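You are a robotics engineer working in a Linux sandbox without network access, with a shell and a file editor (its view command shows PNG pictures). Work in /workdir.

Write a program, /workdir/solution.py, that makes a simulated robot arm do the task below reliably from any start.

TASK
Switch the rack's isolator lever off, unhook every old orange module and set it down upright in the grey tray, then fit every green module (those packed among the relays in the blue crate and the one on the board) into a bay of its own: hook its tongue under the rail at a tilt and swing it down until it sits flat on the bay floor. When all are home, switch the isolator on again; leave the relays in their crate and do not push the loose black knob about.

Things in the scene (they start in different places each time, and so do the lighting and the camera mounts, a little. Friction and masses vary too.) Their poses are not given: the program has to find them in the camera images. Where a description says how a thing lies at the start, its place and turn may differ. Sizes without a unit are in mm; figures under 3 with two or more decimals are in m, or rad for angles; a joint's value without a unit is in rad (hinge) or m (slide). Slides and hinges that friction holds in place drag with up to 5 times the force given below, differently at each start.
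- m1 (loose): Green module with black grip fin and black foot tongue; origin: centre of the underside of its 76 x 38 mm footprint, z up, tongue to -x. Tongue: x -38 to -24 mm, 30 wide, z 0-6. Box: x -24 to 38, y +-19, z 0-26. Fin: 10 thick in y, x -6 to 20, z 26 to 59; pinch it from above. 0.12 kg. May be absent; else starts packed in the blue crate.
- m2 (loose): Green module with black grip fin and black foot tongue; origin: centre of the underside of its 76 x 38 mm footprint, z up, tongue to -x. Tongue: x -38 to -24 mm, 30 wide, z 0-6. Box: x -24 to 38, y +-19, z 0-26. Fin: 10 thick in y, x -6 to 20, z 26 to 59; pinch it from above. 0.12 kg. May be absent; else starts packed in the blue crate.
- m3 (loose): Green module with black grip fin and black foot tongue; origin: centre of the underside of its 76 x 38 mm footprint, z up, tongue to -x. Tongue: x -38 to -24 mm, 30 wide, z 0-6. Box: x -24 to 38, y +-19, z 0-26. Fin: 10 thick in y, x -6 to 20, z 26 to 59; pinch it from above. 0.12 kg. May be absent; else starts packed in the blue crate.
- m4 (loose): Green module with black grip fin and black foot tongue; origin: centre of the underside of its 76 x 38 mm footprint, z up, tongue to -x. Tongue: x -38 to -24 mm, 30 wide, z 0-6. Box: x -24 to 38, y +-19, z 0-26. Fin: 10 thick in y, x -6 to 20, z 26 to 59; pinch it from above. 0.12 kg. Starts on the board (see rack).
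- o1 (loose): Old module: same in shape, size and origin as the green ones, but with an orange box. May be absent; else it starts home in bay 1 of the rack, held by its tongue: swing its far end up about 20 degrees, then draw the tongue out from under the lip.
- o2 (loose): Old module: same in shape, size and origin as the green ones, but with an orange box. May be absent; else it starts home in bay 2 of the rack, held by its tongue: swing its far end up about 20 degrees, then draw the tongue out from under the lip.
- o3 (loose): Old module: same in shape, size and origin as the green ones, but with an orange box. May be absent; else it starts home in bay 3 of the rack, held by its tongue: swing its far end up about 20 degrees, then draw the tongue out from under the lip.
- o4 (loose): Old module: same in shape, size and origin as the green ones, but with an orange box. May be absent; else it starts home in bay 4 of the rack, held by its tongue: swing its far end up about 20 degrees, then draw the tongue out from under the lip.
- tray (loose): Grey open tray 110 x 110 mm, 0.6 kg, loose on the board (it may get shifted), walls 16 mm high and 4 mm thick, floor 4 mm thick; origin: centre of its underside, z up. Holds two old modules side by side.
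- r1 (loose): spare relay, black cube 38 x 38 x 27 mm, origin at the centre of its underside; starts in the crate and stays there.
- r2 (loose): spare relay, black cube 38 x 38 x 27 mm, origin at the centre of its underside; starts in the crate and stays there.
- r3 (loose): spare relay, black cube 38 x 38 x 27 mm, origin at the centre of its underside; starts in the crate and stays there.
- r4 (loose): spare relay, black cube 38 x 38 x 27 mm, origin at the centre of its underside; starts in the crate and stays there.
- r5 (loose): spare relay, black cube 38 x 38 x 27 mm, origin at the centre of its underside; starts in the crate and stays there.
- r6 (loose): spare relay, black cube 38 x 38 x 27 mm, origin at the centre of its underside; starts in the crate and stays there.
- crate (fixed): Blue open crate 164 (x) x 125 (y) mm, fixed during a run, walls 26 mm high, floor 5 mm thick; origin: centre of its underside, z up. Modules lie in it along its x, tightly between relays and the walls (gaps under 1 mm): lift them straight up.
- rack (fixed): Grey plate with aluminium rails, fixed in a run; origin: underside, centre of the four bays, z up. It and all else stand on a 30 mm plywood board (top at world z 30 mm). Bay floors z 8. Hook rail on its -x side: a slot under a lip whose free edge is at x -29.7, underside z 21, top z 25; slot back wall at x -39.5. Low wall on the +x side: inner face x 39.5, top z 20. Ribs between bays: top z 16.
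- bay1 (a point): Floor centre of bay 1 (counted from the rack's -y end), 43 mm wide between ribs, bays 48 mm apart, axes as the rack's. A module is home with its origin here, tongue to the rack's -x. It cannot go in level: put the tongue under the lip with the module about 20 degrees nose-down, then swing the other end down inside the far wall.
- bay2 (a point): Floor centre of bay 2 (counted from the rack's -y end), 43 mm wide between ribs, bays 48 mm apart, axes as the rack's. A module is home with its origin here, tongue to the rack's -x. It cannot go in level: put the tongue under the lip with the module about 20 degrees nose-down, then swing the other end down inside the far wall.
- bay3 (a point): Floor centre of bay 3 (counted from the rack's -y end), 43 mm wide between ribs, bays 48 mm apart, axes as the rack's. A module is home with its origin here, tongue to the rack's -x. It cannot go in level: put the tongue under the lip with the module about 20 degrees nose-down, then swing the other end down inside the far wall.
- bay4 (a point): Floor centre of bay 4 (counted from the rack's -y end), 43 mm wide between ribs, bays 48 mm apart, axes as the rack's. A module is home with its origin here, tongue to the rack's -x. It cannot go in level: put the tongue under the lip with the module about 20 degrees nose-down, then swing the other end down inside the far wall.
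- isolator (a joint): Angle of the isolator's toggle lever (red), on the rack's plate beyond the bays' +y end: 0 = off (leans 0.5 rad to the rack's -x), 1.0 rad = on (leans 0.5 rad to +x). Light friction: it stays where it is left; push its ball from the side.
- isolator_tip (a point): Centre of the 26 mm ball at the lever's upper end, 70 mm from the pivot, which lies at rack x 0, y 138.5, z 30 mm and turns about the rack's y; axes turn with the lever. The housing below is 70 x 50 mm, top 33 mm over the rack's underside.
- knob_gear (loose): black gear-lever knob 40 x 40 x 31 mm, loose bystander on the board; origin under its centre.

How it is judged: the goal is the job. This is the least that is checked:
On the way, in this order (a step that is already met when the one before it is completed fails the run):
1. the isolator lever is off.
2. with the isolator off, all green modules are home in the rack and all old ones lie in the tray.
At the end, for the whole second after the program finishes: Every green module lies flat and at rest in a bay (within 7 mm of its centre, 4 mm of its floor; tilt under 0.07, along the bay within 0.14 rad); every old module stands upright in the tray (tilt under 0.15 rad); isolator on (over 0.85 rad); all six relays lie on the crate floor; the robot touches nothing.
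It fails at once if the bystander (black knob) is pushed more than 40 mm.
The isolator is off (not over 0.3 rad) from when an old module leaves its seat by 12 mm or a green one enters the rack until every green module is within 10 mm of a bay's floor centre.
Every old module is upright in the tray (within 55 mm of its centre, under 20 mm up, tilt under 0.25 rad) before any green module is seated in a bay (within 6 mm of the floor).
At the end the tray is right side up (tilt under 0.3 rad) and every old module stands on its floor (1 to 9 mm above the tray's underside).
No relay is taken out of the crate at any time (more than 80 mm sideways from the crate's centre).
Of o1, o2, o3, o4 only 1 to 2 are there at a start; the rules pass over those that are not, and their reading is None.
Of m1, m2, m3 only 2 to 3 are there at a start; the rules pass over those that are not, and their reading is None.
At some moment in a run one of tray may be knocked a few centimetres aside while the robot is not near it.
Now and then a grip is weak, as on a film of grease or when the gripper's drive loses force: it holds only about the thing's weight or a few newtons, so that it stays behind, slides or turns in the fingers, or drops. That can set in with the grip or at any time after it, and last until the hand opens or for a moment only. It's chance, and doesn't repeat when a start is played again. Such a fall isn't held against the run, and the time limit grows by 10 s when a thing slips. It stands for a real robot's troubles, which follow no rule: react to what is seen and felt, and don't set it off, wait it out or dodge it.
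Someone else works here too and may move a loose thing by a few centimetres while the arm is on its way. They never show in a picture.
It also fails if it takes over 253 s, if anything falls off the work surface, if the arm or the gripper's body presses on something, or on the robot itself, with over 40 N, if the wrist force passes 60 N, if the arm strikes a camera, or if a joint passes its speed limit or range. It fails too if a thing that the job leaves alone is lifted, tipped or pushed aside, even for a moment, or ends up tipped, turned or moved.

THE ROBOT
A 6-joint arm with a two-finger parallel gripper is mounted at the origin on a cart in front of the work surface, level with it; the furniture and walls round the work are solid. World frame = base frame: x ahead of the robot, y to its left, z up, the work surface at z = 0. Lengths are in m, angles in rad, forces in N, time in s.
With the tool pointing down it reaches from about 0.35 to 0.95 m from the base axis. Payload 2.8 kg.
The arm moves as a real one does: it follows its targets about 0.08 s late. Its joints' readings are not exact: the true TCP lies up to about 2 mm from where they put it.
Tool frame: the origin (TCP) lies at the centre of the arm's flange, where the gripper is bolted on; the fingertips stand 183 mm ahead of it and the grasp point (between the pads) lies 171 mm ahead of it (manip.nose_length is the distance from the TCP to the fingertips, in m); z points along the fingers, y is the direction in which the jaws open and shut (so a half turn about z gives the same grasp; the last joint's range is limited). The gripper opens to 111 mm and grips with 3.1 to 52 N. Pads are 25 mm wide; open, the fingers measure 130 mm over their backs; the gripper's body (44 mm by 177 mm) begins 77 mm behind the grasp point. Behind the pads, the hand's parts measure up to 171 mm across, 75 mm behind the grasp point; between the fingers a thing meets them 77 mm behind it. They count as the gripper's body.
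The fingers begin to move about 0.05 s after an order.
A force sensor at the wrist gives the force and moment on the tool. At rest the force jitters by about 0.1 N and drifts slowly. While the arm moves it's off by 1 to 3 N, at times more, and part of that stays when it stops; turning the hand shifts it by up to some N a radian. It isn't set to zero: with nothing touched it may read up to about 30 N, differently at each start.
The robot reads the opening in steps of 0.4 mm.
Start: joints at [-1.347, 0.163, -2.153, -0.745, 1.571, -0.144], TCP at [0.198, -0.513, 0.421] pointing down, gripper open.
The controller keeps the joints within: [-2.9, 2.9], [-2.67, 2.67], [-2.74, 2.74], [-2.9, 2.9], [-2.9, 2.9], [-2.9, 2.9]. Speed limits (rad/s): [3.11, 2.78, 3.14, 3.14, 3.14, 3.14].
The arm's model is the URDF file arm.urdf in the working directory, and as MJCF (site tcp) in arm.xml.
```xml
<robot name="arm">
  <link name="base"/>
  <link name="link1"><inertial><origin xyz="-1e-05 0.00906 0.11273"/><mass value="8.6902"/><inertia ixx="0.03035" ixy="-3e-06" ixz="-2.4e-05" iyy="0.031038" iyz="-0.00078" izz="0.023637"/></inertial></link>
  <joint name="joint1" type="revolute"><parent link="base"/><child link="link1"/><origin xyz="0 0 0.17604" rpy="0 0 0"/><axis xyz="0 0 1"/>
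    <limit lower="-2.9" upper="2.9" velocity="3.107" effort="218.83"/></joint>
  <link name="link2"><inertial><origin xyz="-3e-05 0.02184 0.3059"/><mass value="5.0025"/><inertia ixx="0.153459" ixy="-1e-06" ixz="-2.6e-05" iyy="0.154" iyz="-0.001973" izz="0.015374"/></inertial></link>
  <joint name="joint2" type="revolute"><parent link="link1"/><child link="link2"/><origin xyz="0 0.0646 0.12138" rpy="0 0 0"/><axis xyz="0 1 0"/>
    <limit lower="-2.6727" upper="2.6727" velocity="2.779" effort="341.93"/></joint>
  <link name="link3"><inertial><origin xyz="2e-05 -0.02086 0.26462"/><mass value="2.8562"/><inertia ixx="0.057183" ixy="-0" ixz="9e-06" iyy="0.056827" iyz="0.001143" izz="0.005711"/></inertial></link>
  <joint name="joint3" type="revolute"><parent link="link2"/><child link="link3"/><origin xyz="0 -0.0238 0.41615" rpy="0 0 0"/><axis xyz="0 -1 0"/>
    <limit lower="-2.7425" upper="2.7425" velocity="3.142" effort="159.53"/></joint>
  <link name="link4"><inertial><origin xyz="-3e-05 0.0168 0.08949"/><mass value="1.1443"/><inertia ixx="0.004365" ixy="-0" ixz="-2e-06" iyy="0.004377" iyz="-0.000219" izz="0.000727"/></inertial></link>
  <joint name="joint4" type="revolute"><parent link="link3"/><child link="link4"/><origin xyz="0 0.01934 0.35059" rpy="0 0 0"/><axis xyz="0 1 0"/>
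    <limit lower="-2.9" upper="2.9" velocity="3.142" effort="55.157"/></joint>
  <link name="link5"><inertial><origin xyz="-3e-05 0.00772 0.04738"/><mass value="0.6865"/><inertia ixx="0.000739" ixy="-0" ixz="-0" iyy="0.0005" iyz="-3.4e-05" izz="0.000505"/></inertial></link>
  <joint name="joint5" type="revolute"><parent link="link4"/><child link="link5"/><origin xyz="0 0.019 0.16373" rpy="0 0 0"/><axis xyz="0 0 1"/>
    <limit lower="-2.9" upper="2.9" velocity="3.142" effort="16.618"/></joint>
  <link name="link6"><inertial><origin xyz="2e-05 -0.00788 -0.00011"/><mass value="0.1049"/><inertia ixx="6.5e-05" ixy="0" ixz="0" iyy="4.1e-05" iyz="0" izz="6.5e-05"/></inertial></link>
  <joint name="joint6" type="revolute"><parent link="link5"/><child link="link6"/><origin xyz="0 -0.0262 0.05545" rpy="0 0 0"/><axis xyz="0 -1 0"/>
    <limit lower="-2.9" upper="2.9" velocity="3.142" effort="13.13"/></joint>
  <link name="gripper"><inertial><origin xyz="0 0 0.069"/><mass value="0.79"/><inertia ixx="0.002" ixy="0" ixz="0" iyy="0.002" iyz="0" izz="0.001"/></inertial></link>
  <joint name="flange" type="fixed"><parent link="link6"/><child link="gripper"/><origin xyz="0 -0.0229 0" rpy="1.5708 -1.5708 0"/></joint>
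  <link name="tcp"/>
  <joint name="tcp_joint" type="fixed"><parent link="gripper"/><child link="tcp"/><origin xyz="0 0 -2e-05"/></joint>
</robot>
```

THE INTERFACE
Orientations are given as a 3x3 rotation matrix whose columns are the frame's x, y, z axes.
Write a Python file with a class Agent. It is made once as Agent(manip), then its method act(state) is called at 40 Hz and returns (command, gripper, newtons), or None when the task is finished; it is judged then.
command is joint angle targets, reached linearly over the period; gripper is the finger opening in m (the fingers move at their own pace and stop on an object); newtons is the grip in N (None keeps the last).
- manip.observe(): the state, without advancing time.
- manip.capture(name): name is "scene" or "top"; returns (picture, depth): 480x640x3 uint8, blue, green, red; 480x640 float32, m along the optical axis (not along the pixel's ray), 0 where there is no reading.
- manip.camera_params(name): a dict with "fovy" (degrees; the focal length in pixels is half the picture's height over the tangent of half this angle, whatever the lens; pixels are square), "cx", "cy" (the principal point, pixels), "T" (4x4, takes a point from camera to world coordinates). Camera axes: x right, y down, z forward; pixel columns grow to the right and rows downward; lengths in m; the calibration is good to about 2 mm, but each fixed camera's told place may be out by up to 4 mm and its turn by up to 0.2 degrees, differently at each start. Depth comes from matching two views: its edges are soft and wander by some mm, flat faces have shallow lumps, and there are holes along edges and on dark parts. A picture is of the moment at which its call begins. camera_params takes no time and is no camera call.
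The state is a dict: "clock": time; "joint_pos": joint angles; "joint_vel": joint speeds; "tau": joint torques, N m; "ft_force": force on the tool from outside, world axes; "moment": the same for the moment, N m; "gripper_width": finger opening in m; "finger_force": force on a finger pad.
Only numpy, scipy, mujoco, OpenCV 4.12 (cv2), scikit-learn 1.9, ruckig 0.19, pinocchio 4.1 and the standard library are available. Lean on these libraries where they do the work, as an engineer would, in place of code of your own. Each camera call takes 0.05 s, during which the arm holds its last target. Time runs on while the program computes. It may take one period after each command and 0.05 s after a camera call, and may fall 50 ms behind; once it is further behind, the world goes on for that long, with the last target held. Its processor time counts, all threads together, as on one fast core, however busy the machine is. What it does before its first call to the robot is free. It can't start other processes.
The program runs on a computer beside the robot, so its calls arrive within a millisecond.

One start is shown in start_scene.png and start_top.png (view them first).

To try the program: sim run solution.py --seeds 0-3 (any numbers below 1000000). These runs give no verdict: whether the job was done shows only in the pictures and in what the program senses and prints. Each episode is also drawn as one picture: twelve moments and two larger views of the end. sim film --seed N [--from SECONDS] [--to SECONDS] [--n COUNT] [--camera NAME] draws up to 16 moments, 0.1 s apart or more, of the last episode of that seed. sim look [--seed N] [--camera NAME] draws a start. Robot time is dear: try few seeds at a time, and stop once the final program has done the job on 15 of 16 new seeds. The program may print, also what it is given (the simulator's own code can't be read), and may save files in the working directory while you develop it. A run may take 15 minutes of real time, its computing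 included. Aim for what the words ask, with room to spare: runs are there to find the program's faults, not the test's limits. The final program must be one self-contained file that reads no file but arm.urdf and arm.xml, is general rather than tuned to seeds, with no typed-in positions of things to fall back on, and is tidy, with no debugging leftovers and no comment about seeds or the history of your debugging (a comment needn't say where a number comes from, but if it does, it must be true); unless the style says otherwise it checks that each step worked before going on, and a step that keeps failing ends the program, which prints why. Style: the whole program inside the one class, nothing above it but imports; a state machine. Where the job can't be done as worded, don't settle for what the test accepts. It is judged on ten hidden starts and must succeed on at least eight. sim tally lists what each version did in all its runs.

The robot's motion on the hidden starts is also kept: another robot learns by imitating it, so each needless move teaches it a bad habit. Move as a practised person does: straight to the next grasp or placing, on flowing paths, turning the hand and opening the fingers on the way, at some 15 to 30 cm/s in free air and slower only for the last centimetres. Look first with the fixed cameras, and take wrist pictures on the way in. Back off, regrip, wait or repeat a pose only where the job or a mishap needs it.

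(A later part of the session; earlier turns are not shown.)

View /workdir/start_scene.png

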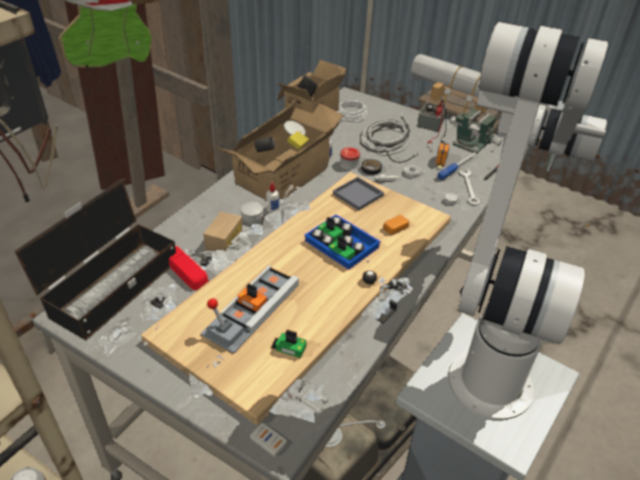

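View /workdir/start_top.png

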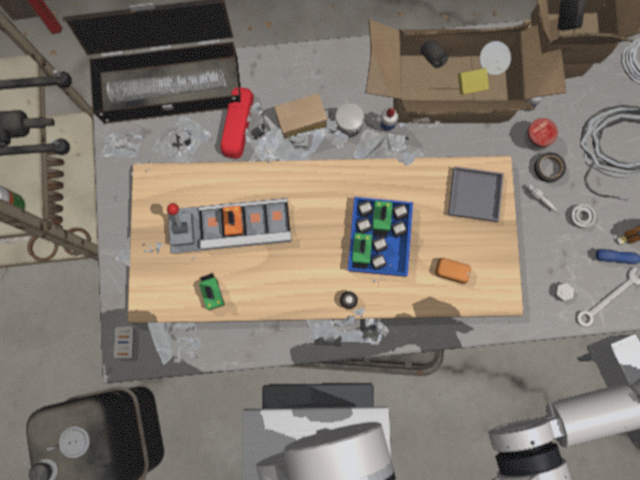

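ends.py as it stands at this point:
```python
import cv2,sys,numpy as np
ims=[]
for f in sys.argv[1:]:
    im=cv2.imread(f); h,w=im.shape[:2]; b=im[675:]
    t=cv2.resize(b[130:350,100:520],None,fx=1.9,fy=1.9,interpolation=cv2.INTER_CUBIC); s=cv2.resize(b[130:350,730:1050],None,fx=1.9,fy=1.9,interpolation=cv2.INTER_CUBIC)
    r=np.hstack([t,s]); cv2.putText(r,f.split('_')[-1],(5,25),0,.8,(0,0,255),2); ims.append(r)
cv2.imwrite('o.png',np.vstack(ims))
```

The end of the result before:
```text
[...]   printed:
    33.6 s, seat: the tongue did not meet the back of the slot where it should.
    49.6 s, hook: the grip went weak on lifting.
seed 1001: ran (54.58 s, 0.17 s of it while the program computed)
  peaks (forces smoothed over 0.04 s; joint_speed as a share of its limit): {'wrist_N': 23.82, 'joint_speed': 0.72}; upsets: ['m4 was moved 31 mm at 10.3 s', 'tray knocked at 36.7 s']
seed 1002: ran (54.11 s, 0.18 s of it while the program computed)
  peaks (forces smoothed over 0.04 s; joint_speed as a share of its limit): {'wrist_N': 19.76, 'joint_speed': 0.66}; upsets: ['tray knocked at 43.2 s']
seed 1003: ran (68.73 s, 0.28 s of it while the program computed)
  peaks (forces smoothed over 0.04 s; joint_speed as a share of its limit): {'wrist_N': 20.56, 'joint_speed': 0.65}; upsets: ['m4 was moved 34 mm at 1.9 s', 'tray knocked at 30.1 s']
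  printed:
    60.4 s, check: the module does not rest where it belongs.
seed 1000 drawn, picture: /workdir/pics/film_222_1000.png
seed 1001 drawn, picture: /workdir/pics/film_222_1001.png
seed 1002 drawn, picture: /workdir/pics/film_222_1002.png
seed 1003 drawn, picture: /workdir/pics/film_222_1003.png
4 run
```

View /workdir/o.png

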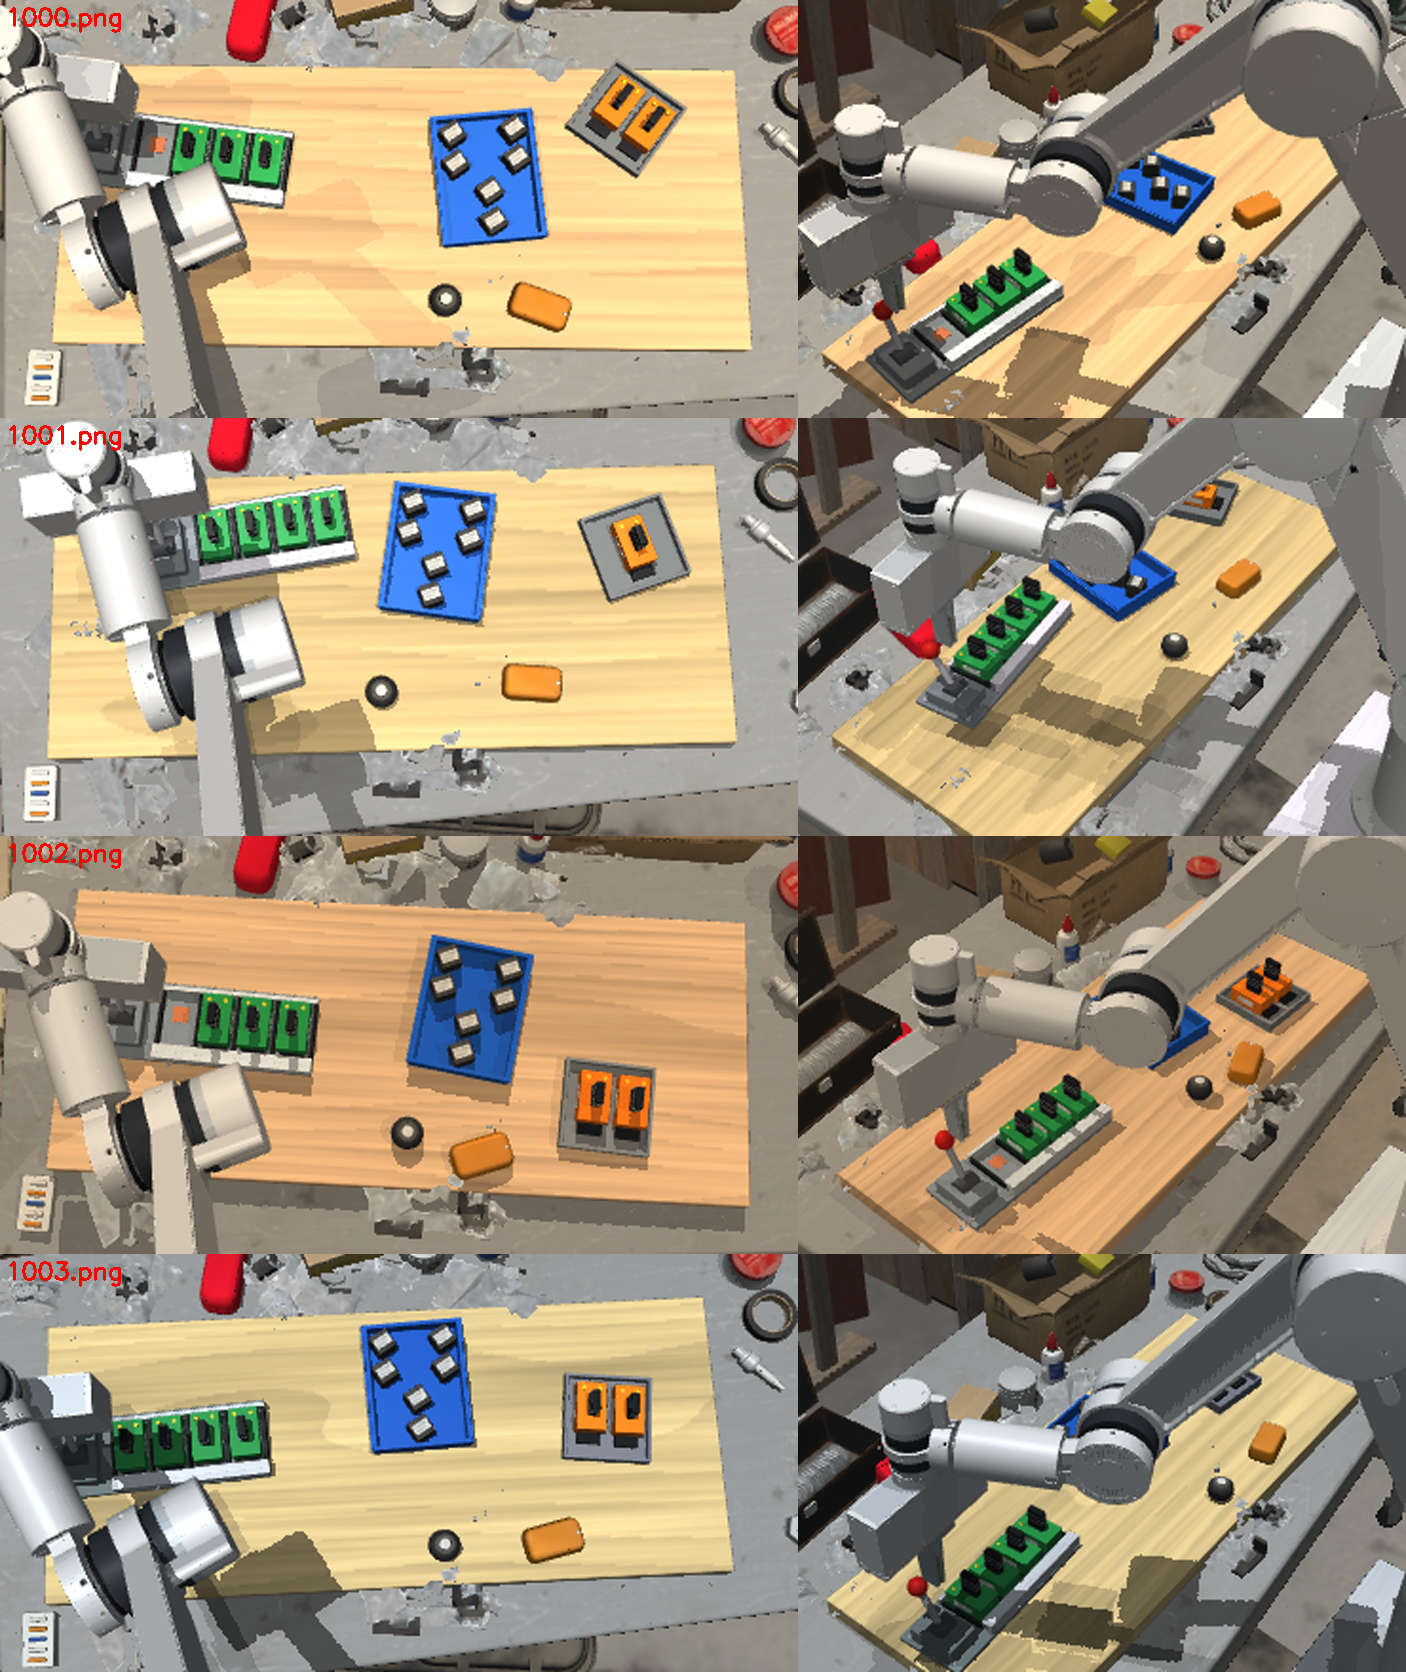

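```bash
cd /workdir && sim run solution.py --seeds 1004-1007 && python ends.py $(ls -t pics/film_*_100[4-7].png | head -4 | sort -t_ -k3)
```

View /workdir/o.png

```text
seed 1004: ran (55.28 s, 0.2 s of it while the program computed)
  peaks (forces smoothed over 0.04 s; joint_speed as a share of its limit): {'wrist_N': 16.82, 'joint_speed': 0.6}; upsets: ['m4 was moved 32 mm at 2.6 s', 'tray knocked at 37.8 s']
seed 1005: ran (64.17 s, 0.29 s of it while the program computed)
  peaks (forces smoothed over 0.04 s; joint_speed as a share of its limit): {'wrist_N': 16.36, 'joint_speed': 0.57}
  printed:
    40.8 s, seat: the tongue did not meet the back of the slot where it should.
    47.6 s, hook: the grip went weak on lifting.
seed 1006: ran (46.78 s, 0.17 s of it while the program computed)
  peaks (forces smoothed over 0.04 s; joint_speed as a share of its limit): {'wrist_N': 11.35, 'joint_speed': 0.62}; upsets: ['m4 was moved 27 mm at 2.6 s', 'tray knocked at 22.5 s']
seed 1007: ran (68.62 s, 1.69 s of it while the program computed)
  peaks (forces smoothed over 0.04 s; joint_speed as a share of its limit): {'wrist_N': 19.69, 'joint_speed': 0.62}; upsets: ['m4 was moved 19 mm at 2.6 s', 'tray knocked at 22.6 s']
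  printed:
    34.3 s, seat: the tongue did not meet the back of the slot where it should.
    45.0 s, seat: the tongue did not meet the back of the slot where it should.
seed 1004 drawn, picture: /workdir/pics/film_226_1004.png
seed 1005 drawn, picture: /workdir/pics/film_226_1005.png
seed 1006 drawn, picture: /workdir/pics/film_226_1006.png
seed 1007 drawn, picture: /workdir/pics/film_226_1007.png
4 run
```

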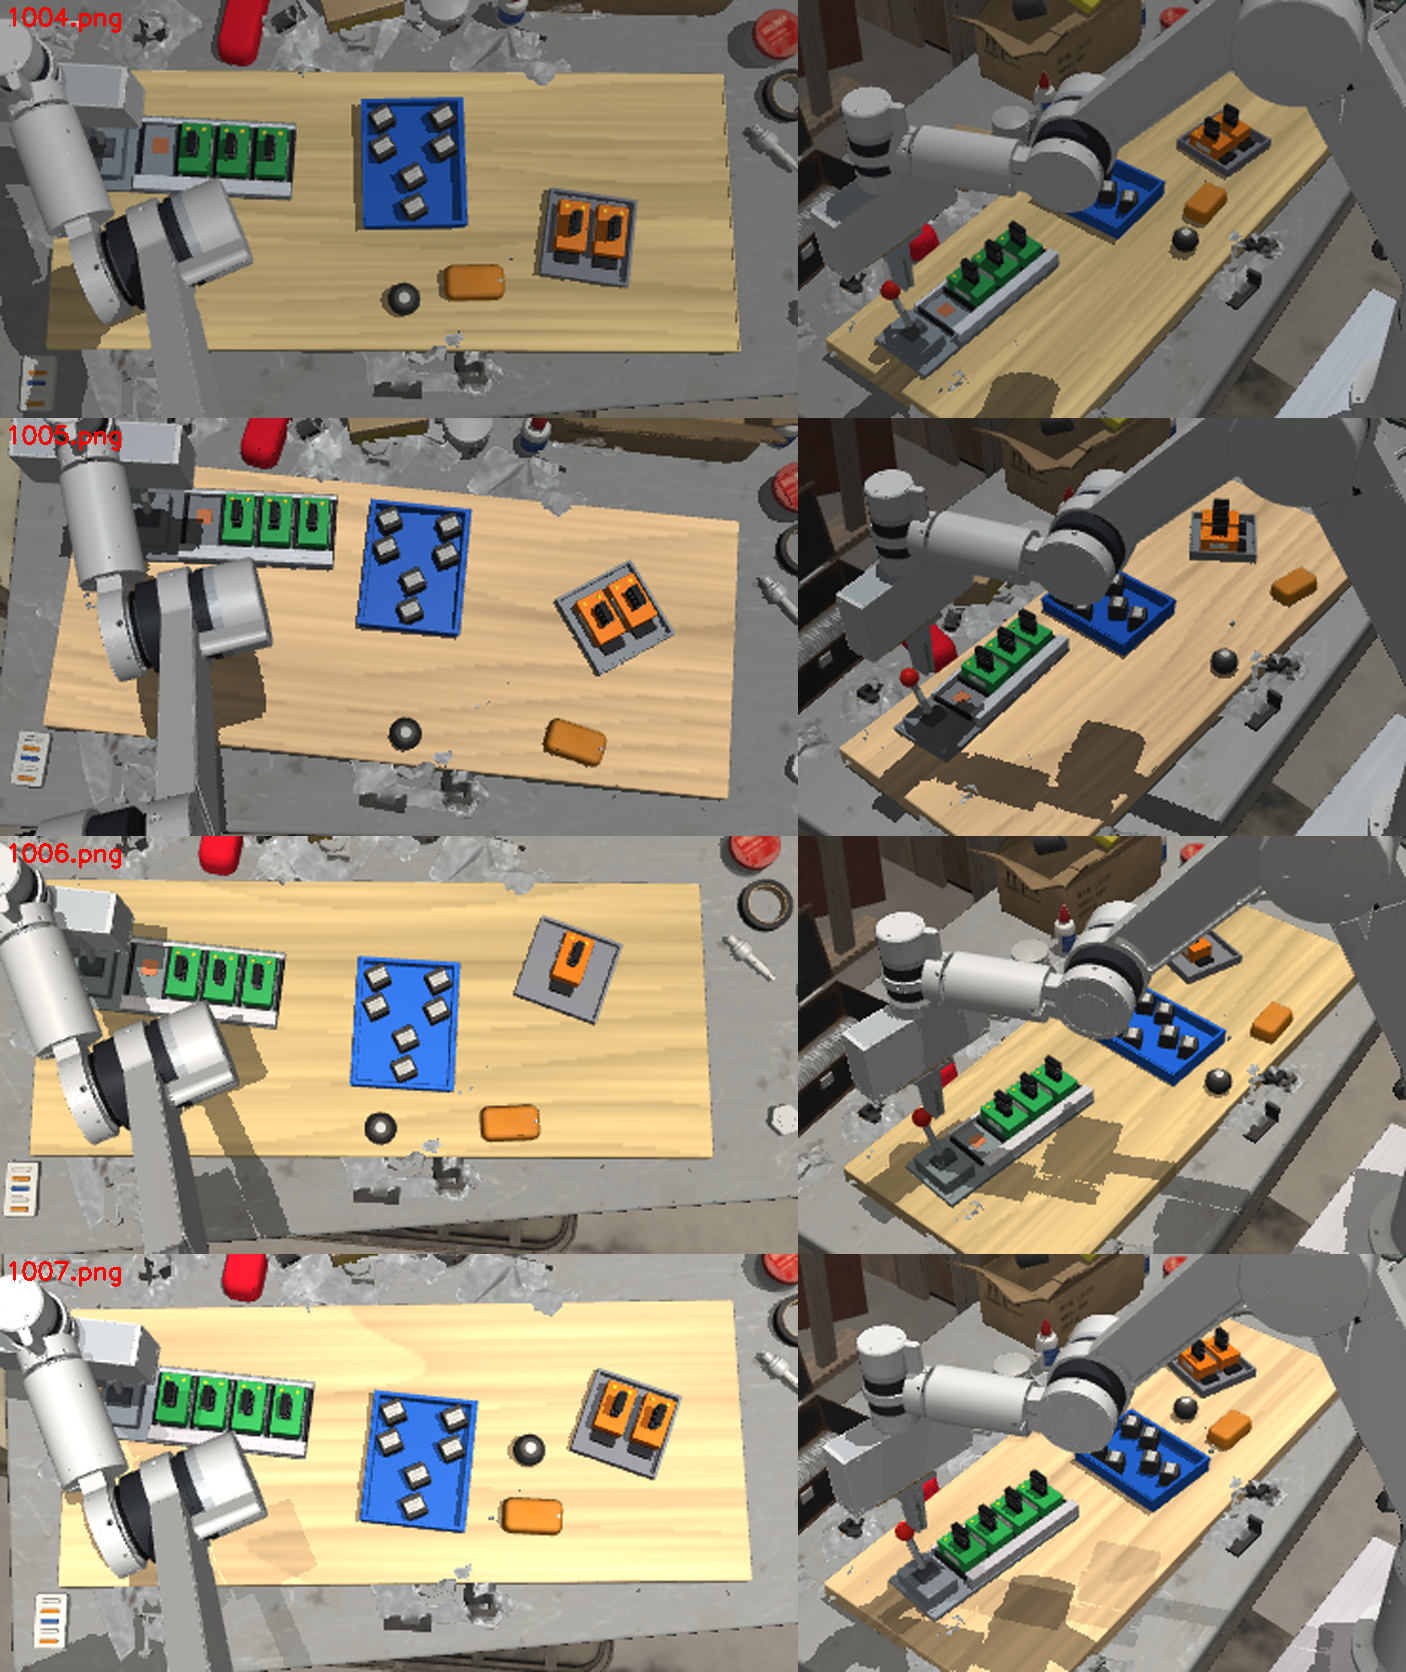

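```bash
cd /workdir && sim run solution.py --seeds 1008-1011 && python ends.py $(ls -t pics/film_*_100[89].png pics/film_*_101[01].png | head -4 | sort -t_ -k3)
```

View /workdir/o.png

```text
seed 1008: ran (53.71 s, 0.18 s of it while the program computed)
  peaks (forces smoothed over 0.04 s; joint_speed as a share of its limit): {'wrist_N': 21.59, 'joint_speed': 0.69}; upsets: ['m4 was moved 19 mm at 2.4 s', 'tray knocked at 20.9 s']
seed 1009: ran (64.96 s, 0.21 s of it while the program computed)
  peaks (forces smoothed over 0.04 s; joint_speed as a share of its limit): {'wrist_N': 16.96, 'joint_speed': 0.61}; upsets: ['m4 was moved 32 mm at 2.3 s', 'tray knocked at 49.8 s']
seed 1010: ran (46.79 s, 0.19 s of it while the program computed)
  peaks (forces smoothed over 0.04 s; joint_speed as a share of its limit): {'wrist_N': 19.36, 'joint_speed': 0.64}; upsets: ['tray knocked at 33.2 s']
seed 1011: ran (44.83 s, 0.18 s of it while the program computed)
  peaks (forces smoothed over 0.04 s; joint_speed as a share of its limit): {'wrist_N': 11.56, 'joint_speed': 0.62}; upsets: ['m4 was moved 32 mm at 2.7 s']
seed 1008 drawn, picture: /workdir/pics/film_230_1008.png
seed 1009 drawn, picture: /workdir/pics/film_230_1009.png
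seed 1010 drawn, picture: /workdir/pics/film_230_1010.png
seed 1011 drawn, picture: /workdir/pics/film_230_1011.png
4 run
```

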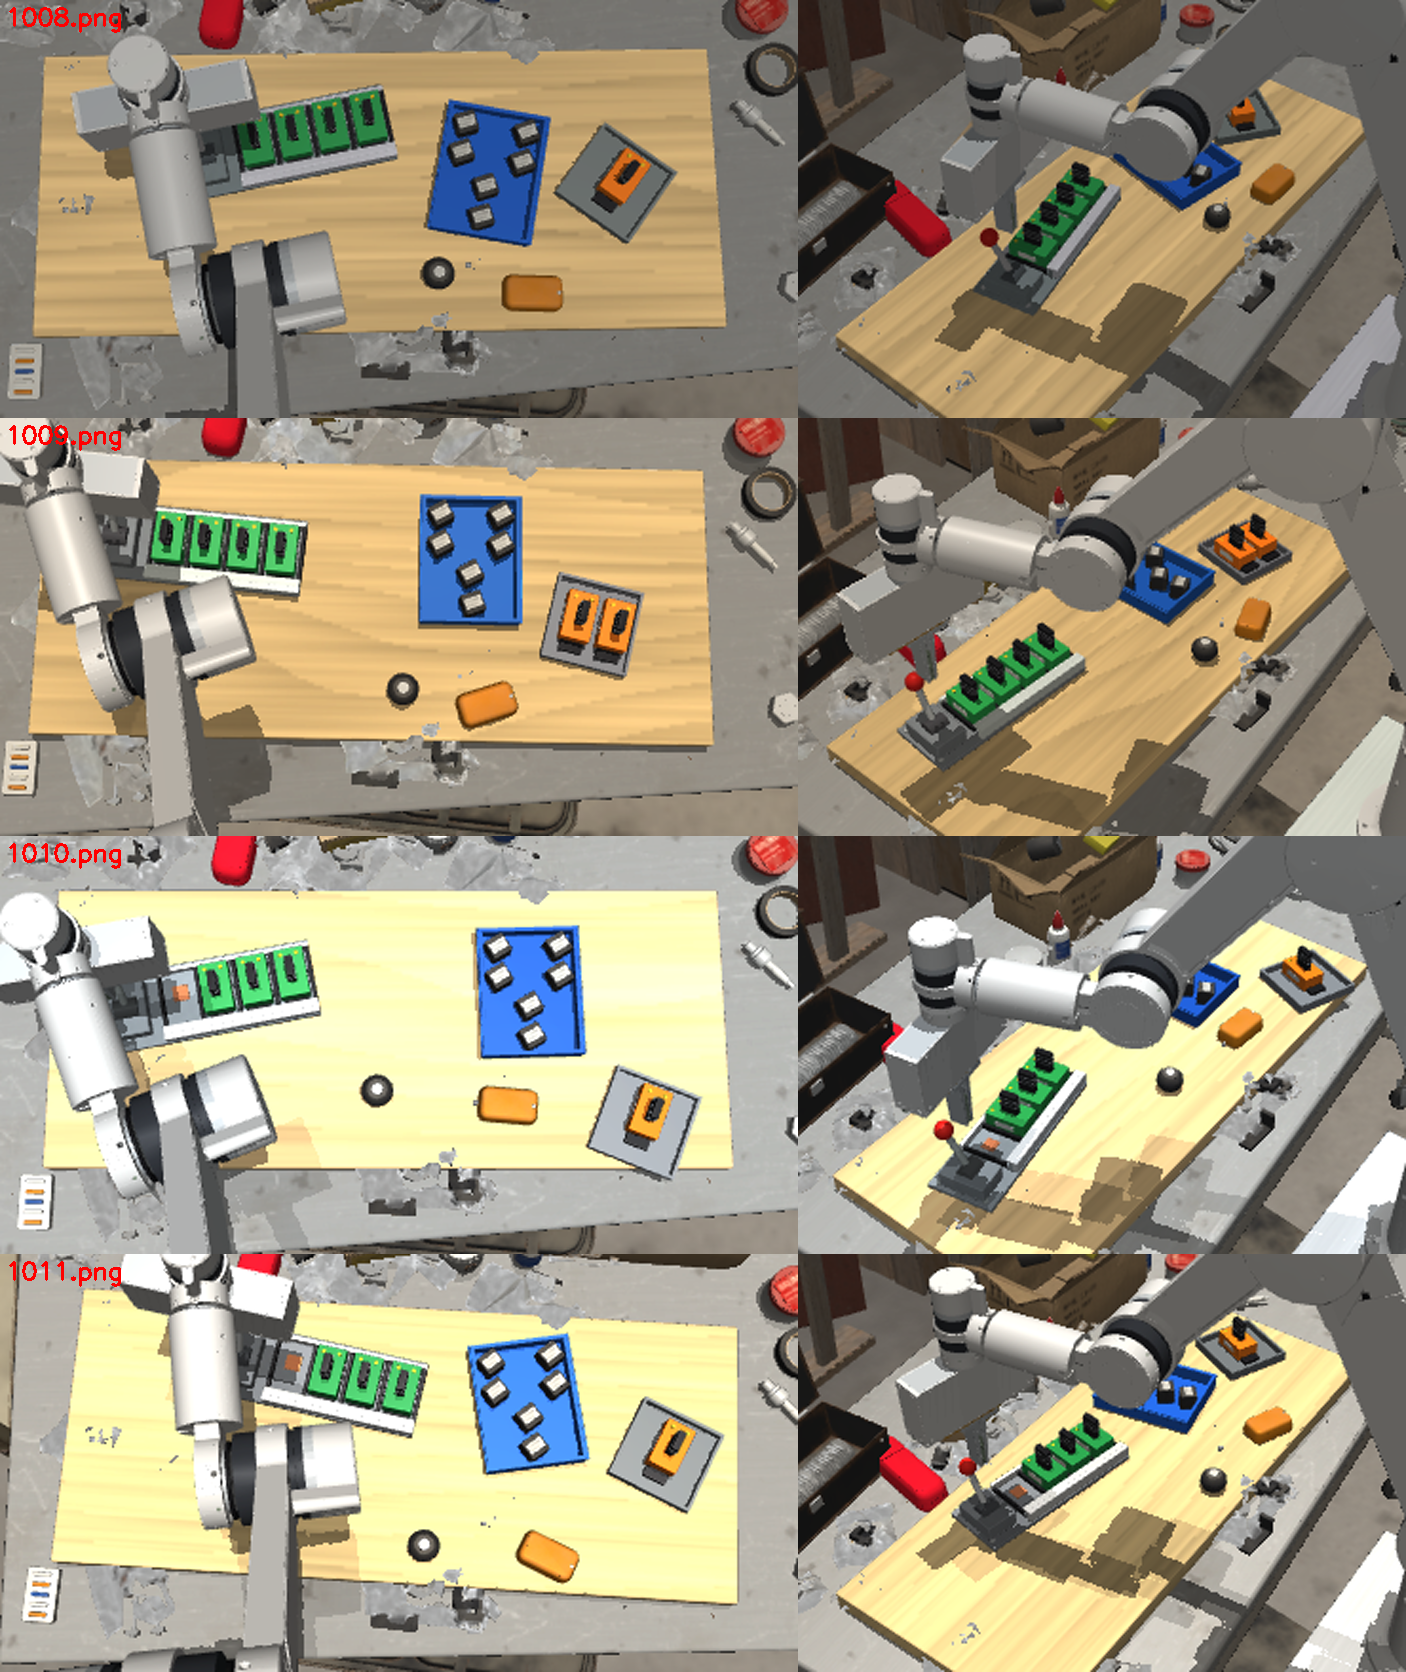

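```bash
cd /workdir && sim run solution.py --seeds 1012-1015 && python ends.py $(ls -t pics/film_*_101[2-5].png | head -4 | sort -t_ -k3); md5sum solution.py; sim tally
```

View /workdir/o.png

```text
seed 1012: ran (75.93 s, 0.2 s of it while the program computed)
  peaks (forces smoothed over 0.04 s; joint_speed as a share of its limit): {'wrist_N': 17.74, 'joint_speed': 0.59}; upsets: ['tray knocked at 31.7 s']
  printed:
    28.0 s, check: the module does not rest where it belongs.
seed 1013: ran (68.57 s, 1.77 s of it while the program computed)
  peaks (forces smoothed over 0.04 s; joint_speed as a share of its limit): {'wrist_N': 21.82, 'joint_speed': 0.7}; upsets: ['m4 was moved 30 mm at 2.2 s', 'tray knocked at 22.4 s']
  printed:
    33.4 s, seat: the tongue did not meet the back of the slot where it should.
seed 1014: ran (57.87 s, 0.19 s of it while the program computed)
  peaks (forces smoothed over 0.04 s; joint_speed as a share of its limit): {'wrist_N': 14.15, 'joint_speed': 0.72}; upsets: ['tray knocked at 9.1 s']
seed 1015: ran (68.36 s, 0.21 s of it while the program computed)
  peaks (forces smoothed over 0.04 s; joint_speed as a share of its limit): {'wrist_N': 17.39, 'joint_speed': 0.63}; upsets: ['m4 was moved 29 mm at 2.9 s', 'tray knocked at 32.8 s']
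seed 1012 drawn, picture: /workdir/pics/film_234_1012.png
seed 1013 drawn, picture: /workdir/pics/film_234_1013.png
seed 1014 drawn, picture: /workdir/pics/film_234_1014.png
seed 1015 drawn, picture: /workdir/pics/film_234_1015.png
4 run
f23c078c0a05b7ab82a773ba730ef68b  solution.py
versions 1-25: 190 runs
version 26, dev.py: 3 runs, on seeds 309,600,706; peak wrist force 20 N, highest fall 4 mm, largest shift of a thing to be left alone 0 mm
version 27, solution.py: 8 runs, on seeds 700-707; peak wrist force 20 N, highest fall 4 mm, largest shift of a thing to be left alone 0 mm
version 28, dev.py: 2 runs, on seeds 705-706; peak wrist force 33 N, highest fall 0 mm, largest shift of a thing to be left alone 0 mm
version 29, dev.py: 1 runs, on seeds 706; peak wrist force 20 N, highest fall 2 mm, largest shift of a thing to be left alone 0 mm
version 30, dev.py: 2 runs, on seeds 701,704; peak wrist force 18 N, highest fall 62 mm, largest shift of a thing to be left alone 0 mm
version 31, solution.py: 4 runs, on seeds 800-803; peak wrist force 62 N, highest fall 2 mm, largest shift of a thing to be left alone 0 mm
version 32, dev.py: 1 runs, on seeds 801; peak wrist force 12 N, highest fall 0 mm, largest shift of a thing to be left alone 0 mm
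version 33, dev.py: 1 runs, on seeds 801; peak wrist force 12 N, highest fall 0 mm, largest shift of a thing to be left alone 0 mm
version 34, dev.py: 1 runs, on seeds 801; peak wrist force 22 N, highest fall 0 mm, largest shift of a thing to be left alone 0 mm
version 35, solution.py: 4 runs, on seeds 900-903; peak wrist force 23 N, highest fall 6 mm, largest shift of a thing to be left alone 0 mm
version 36, dev.py: 1 runs, on seeds 903; peak wrist force 6 N, highest fall 0 mm, largest shift of a thing to be left alone 0 mm
version 37, solution.py as it stands: 16 runs, on seeds 1000-1015; peak wrist force 24 N, highest fall 4 mm, largest shift of a thing to be left alone 0 mm
```

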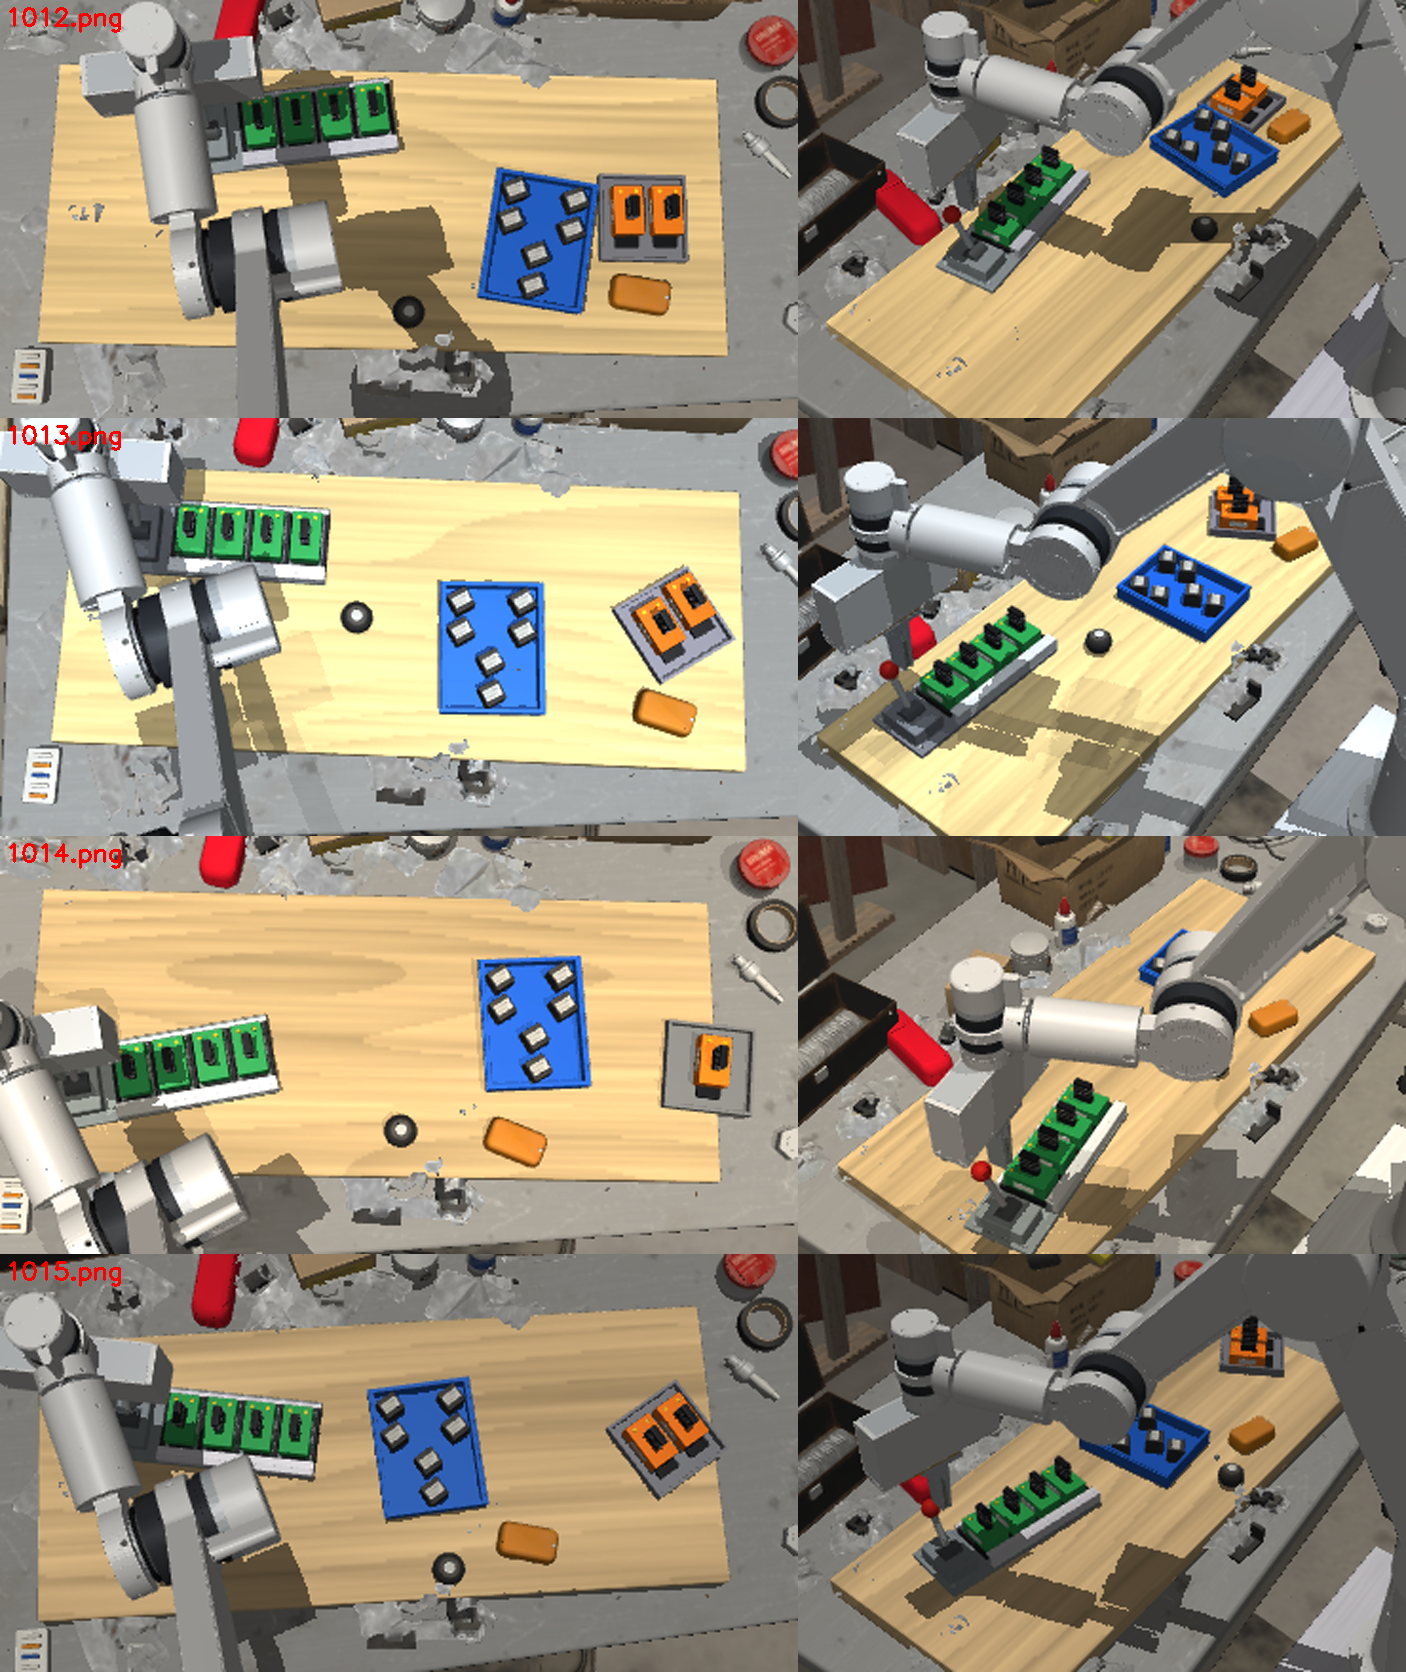

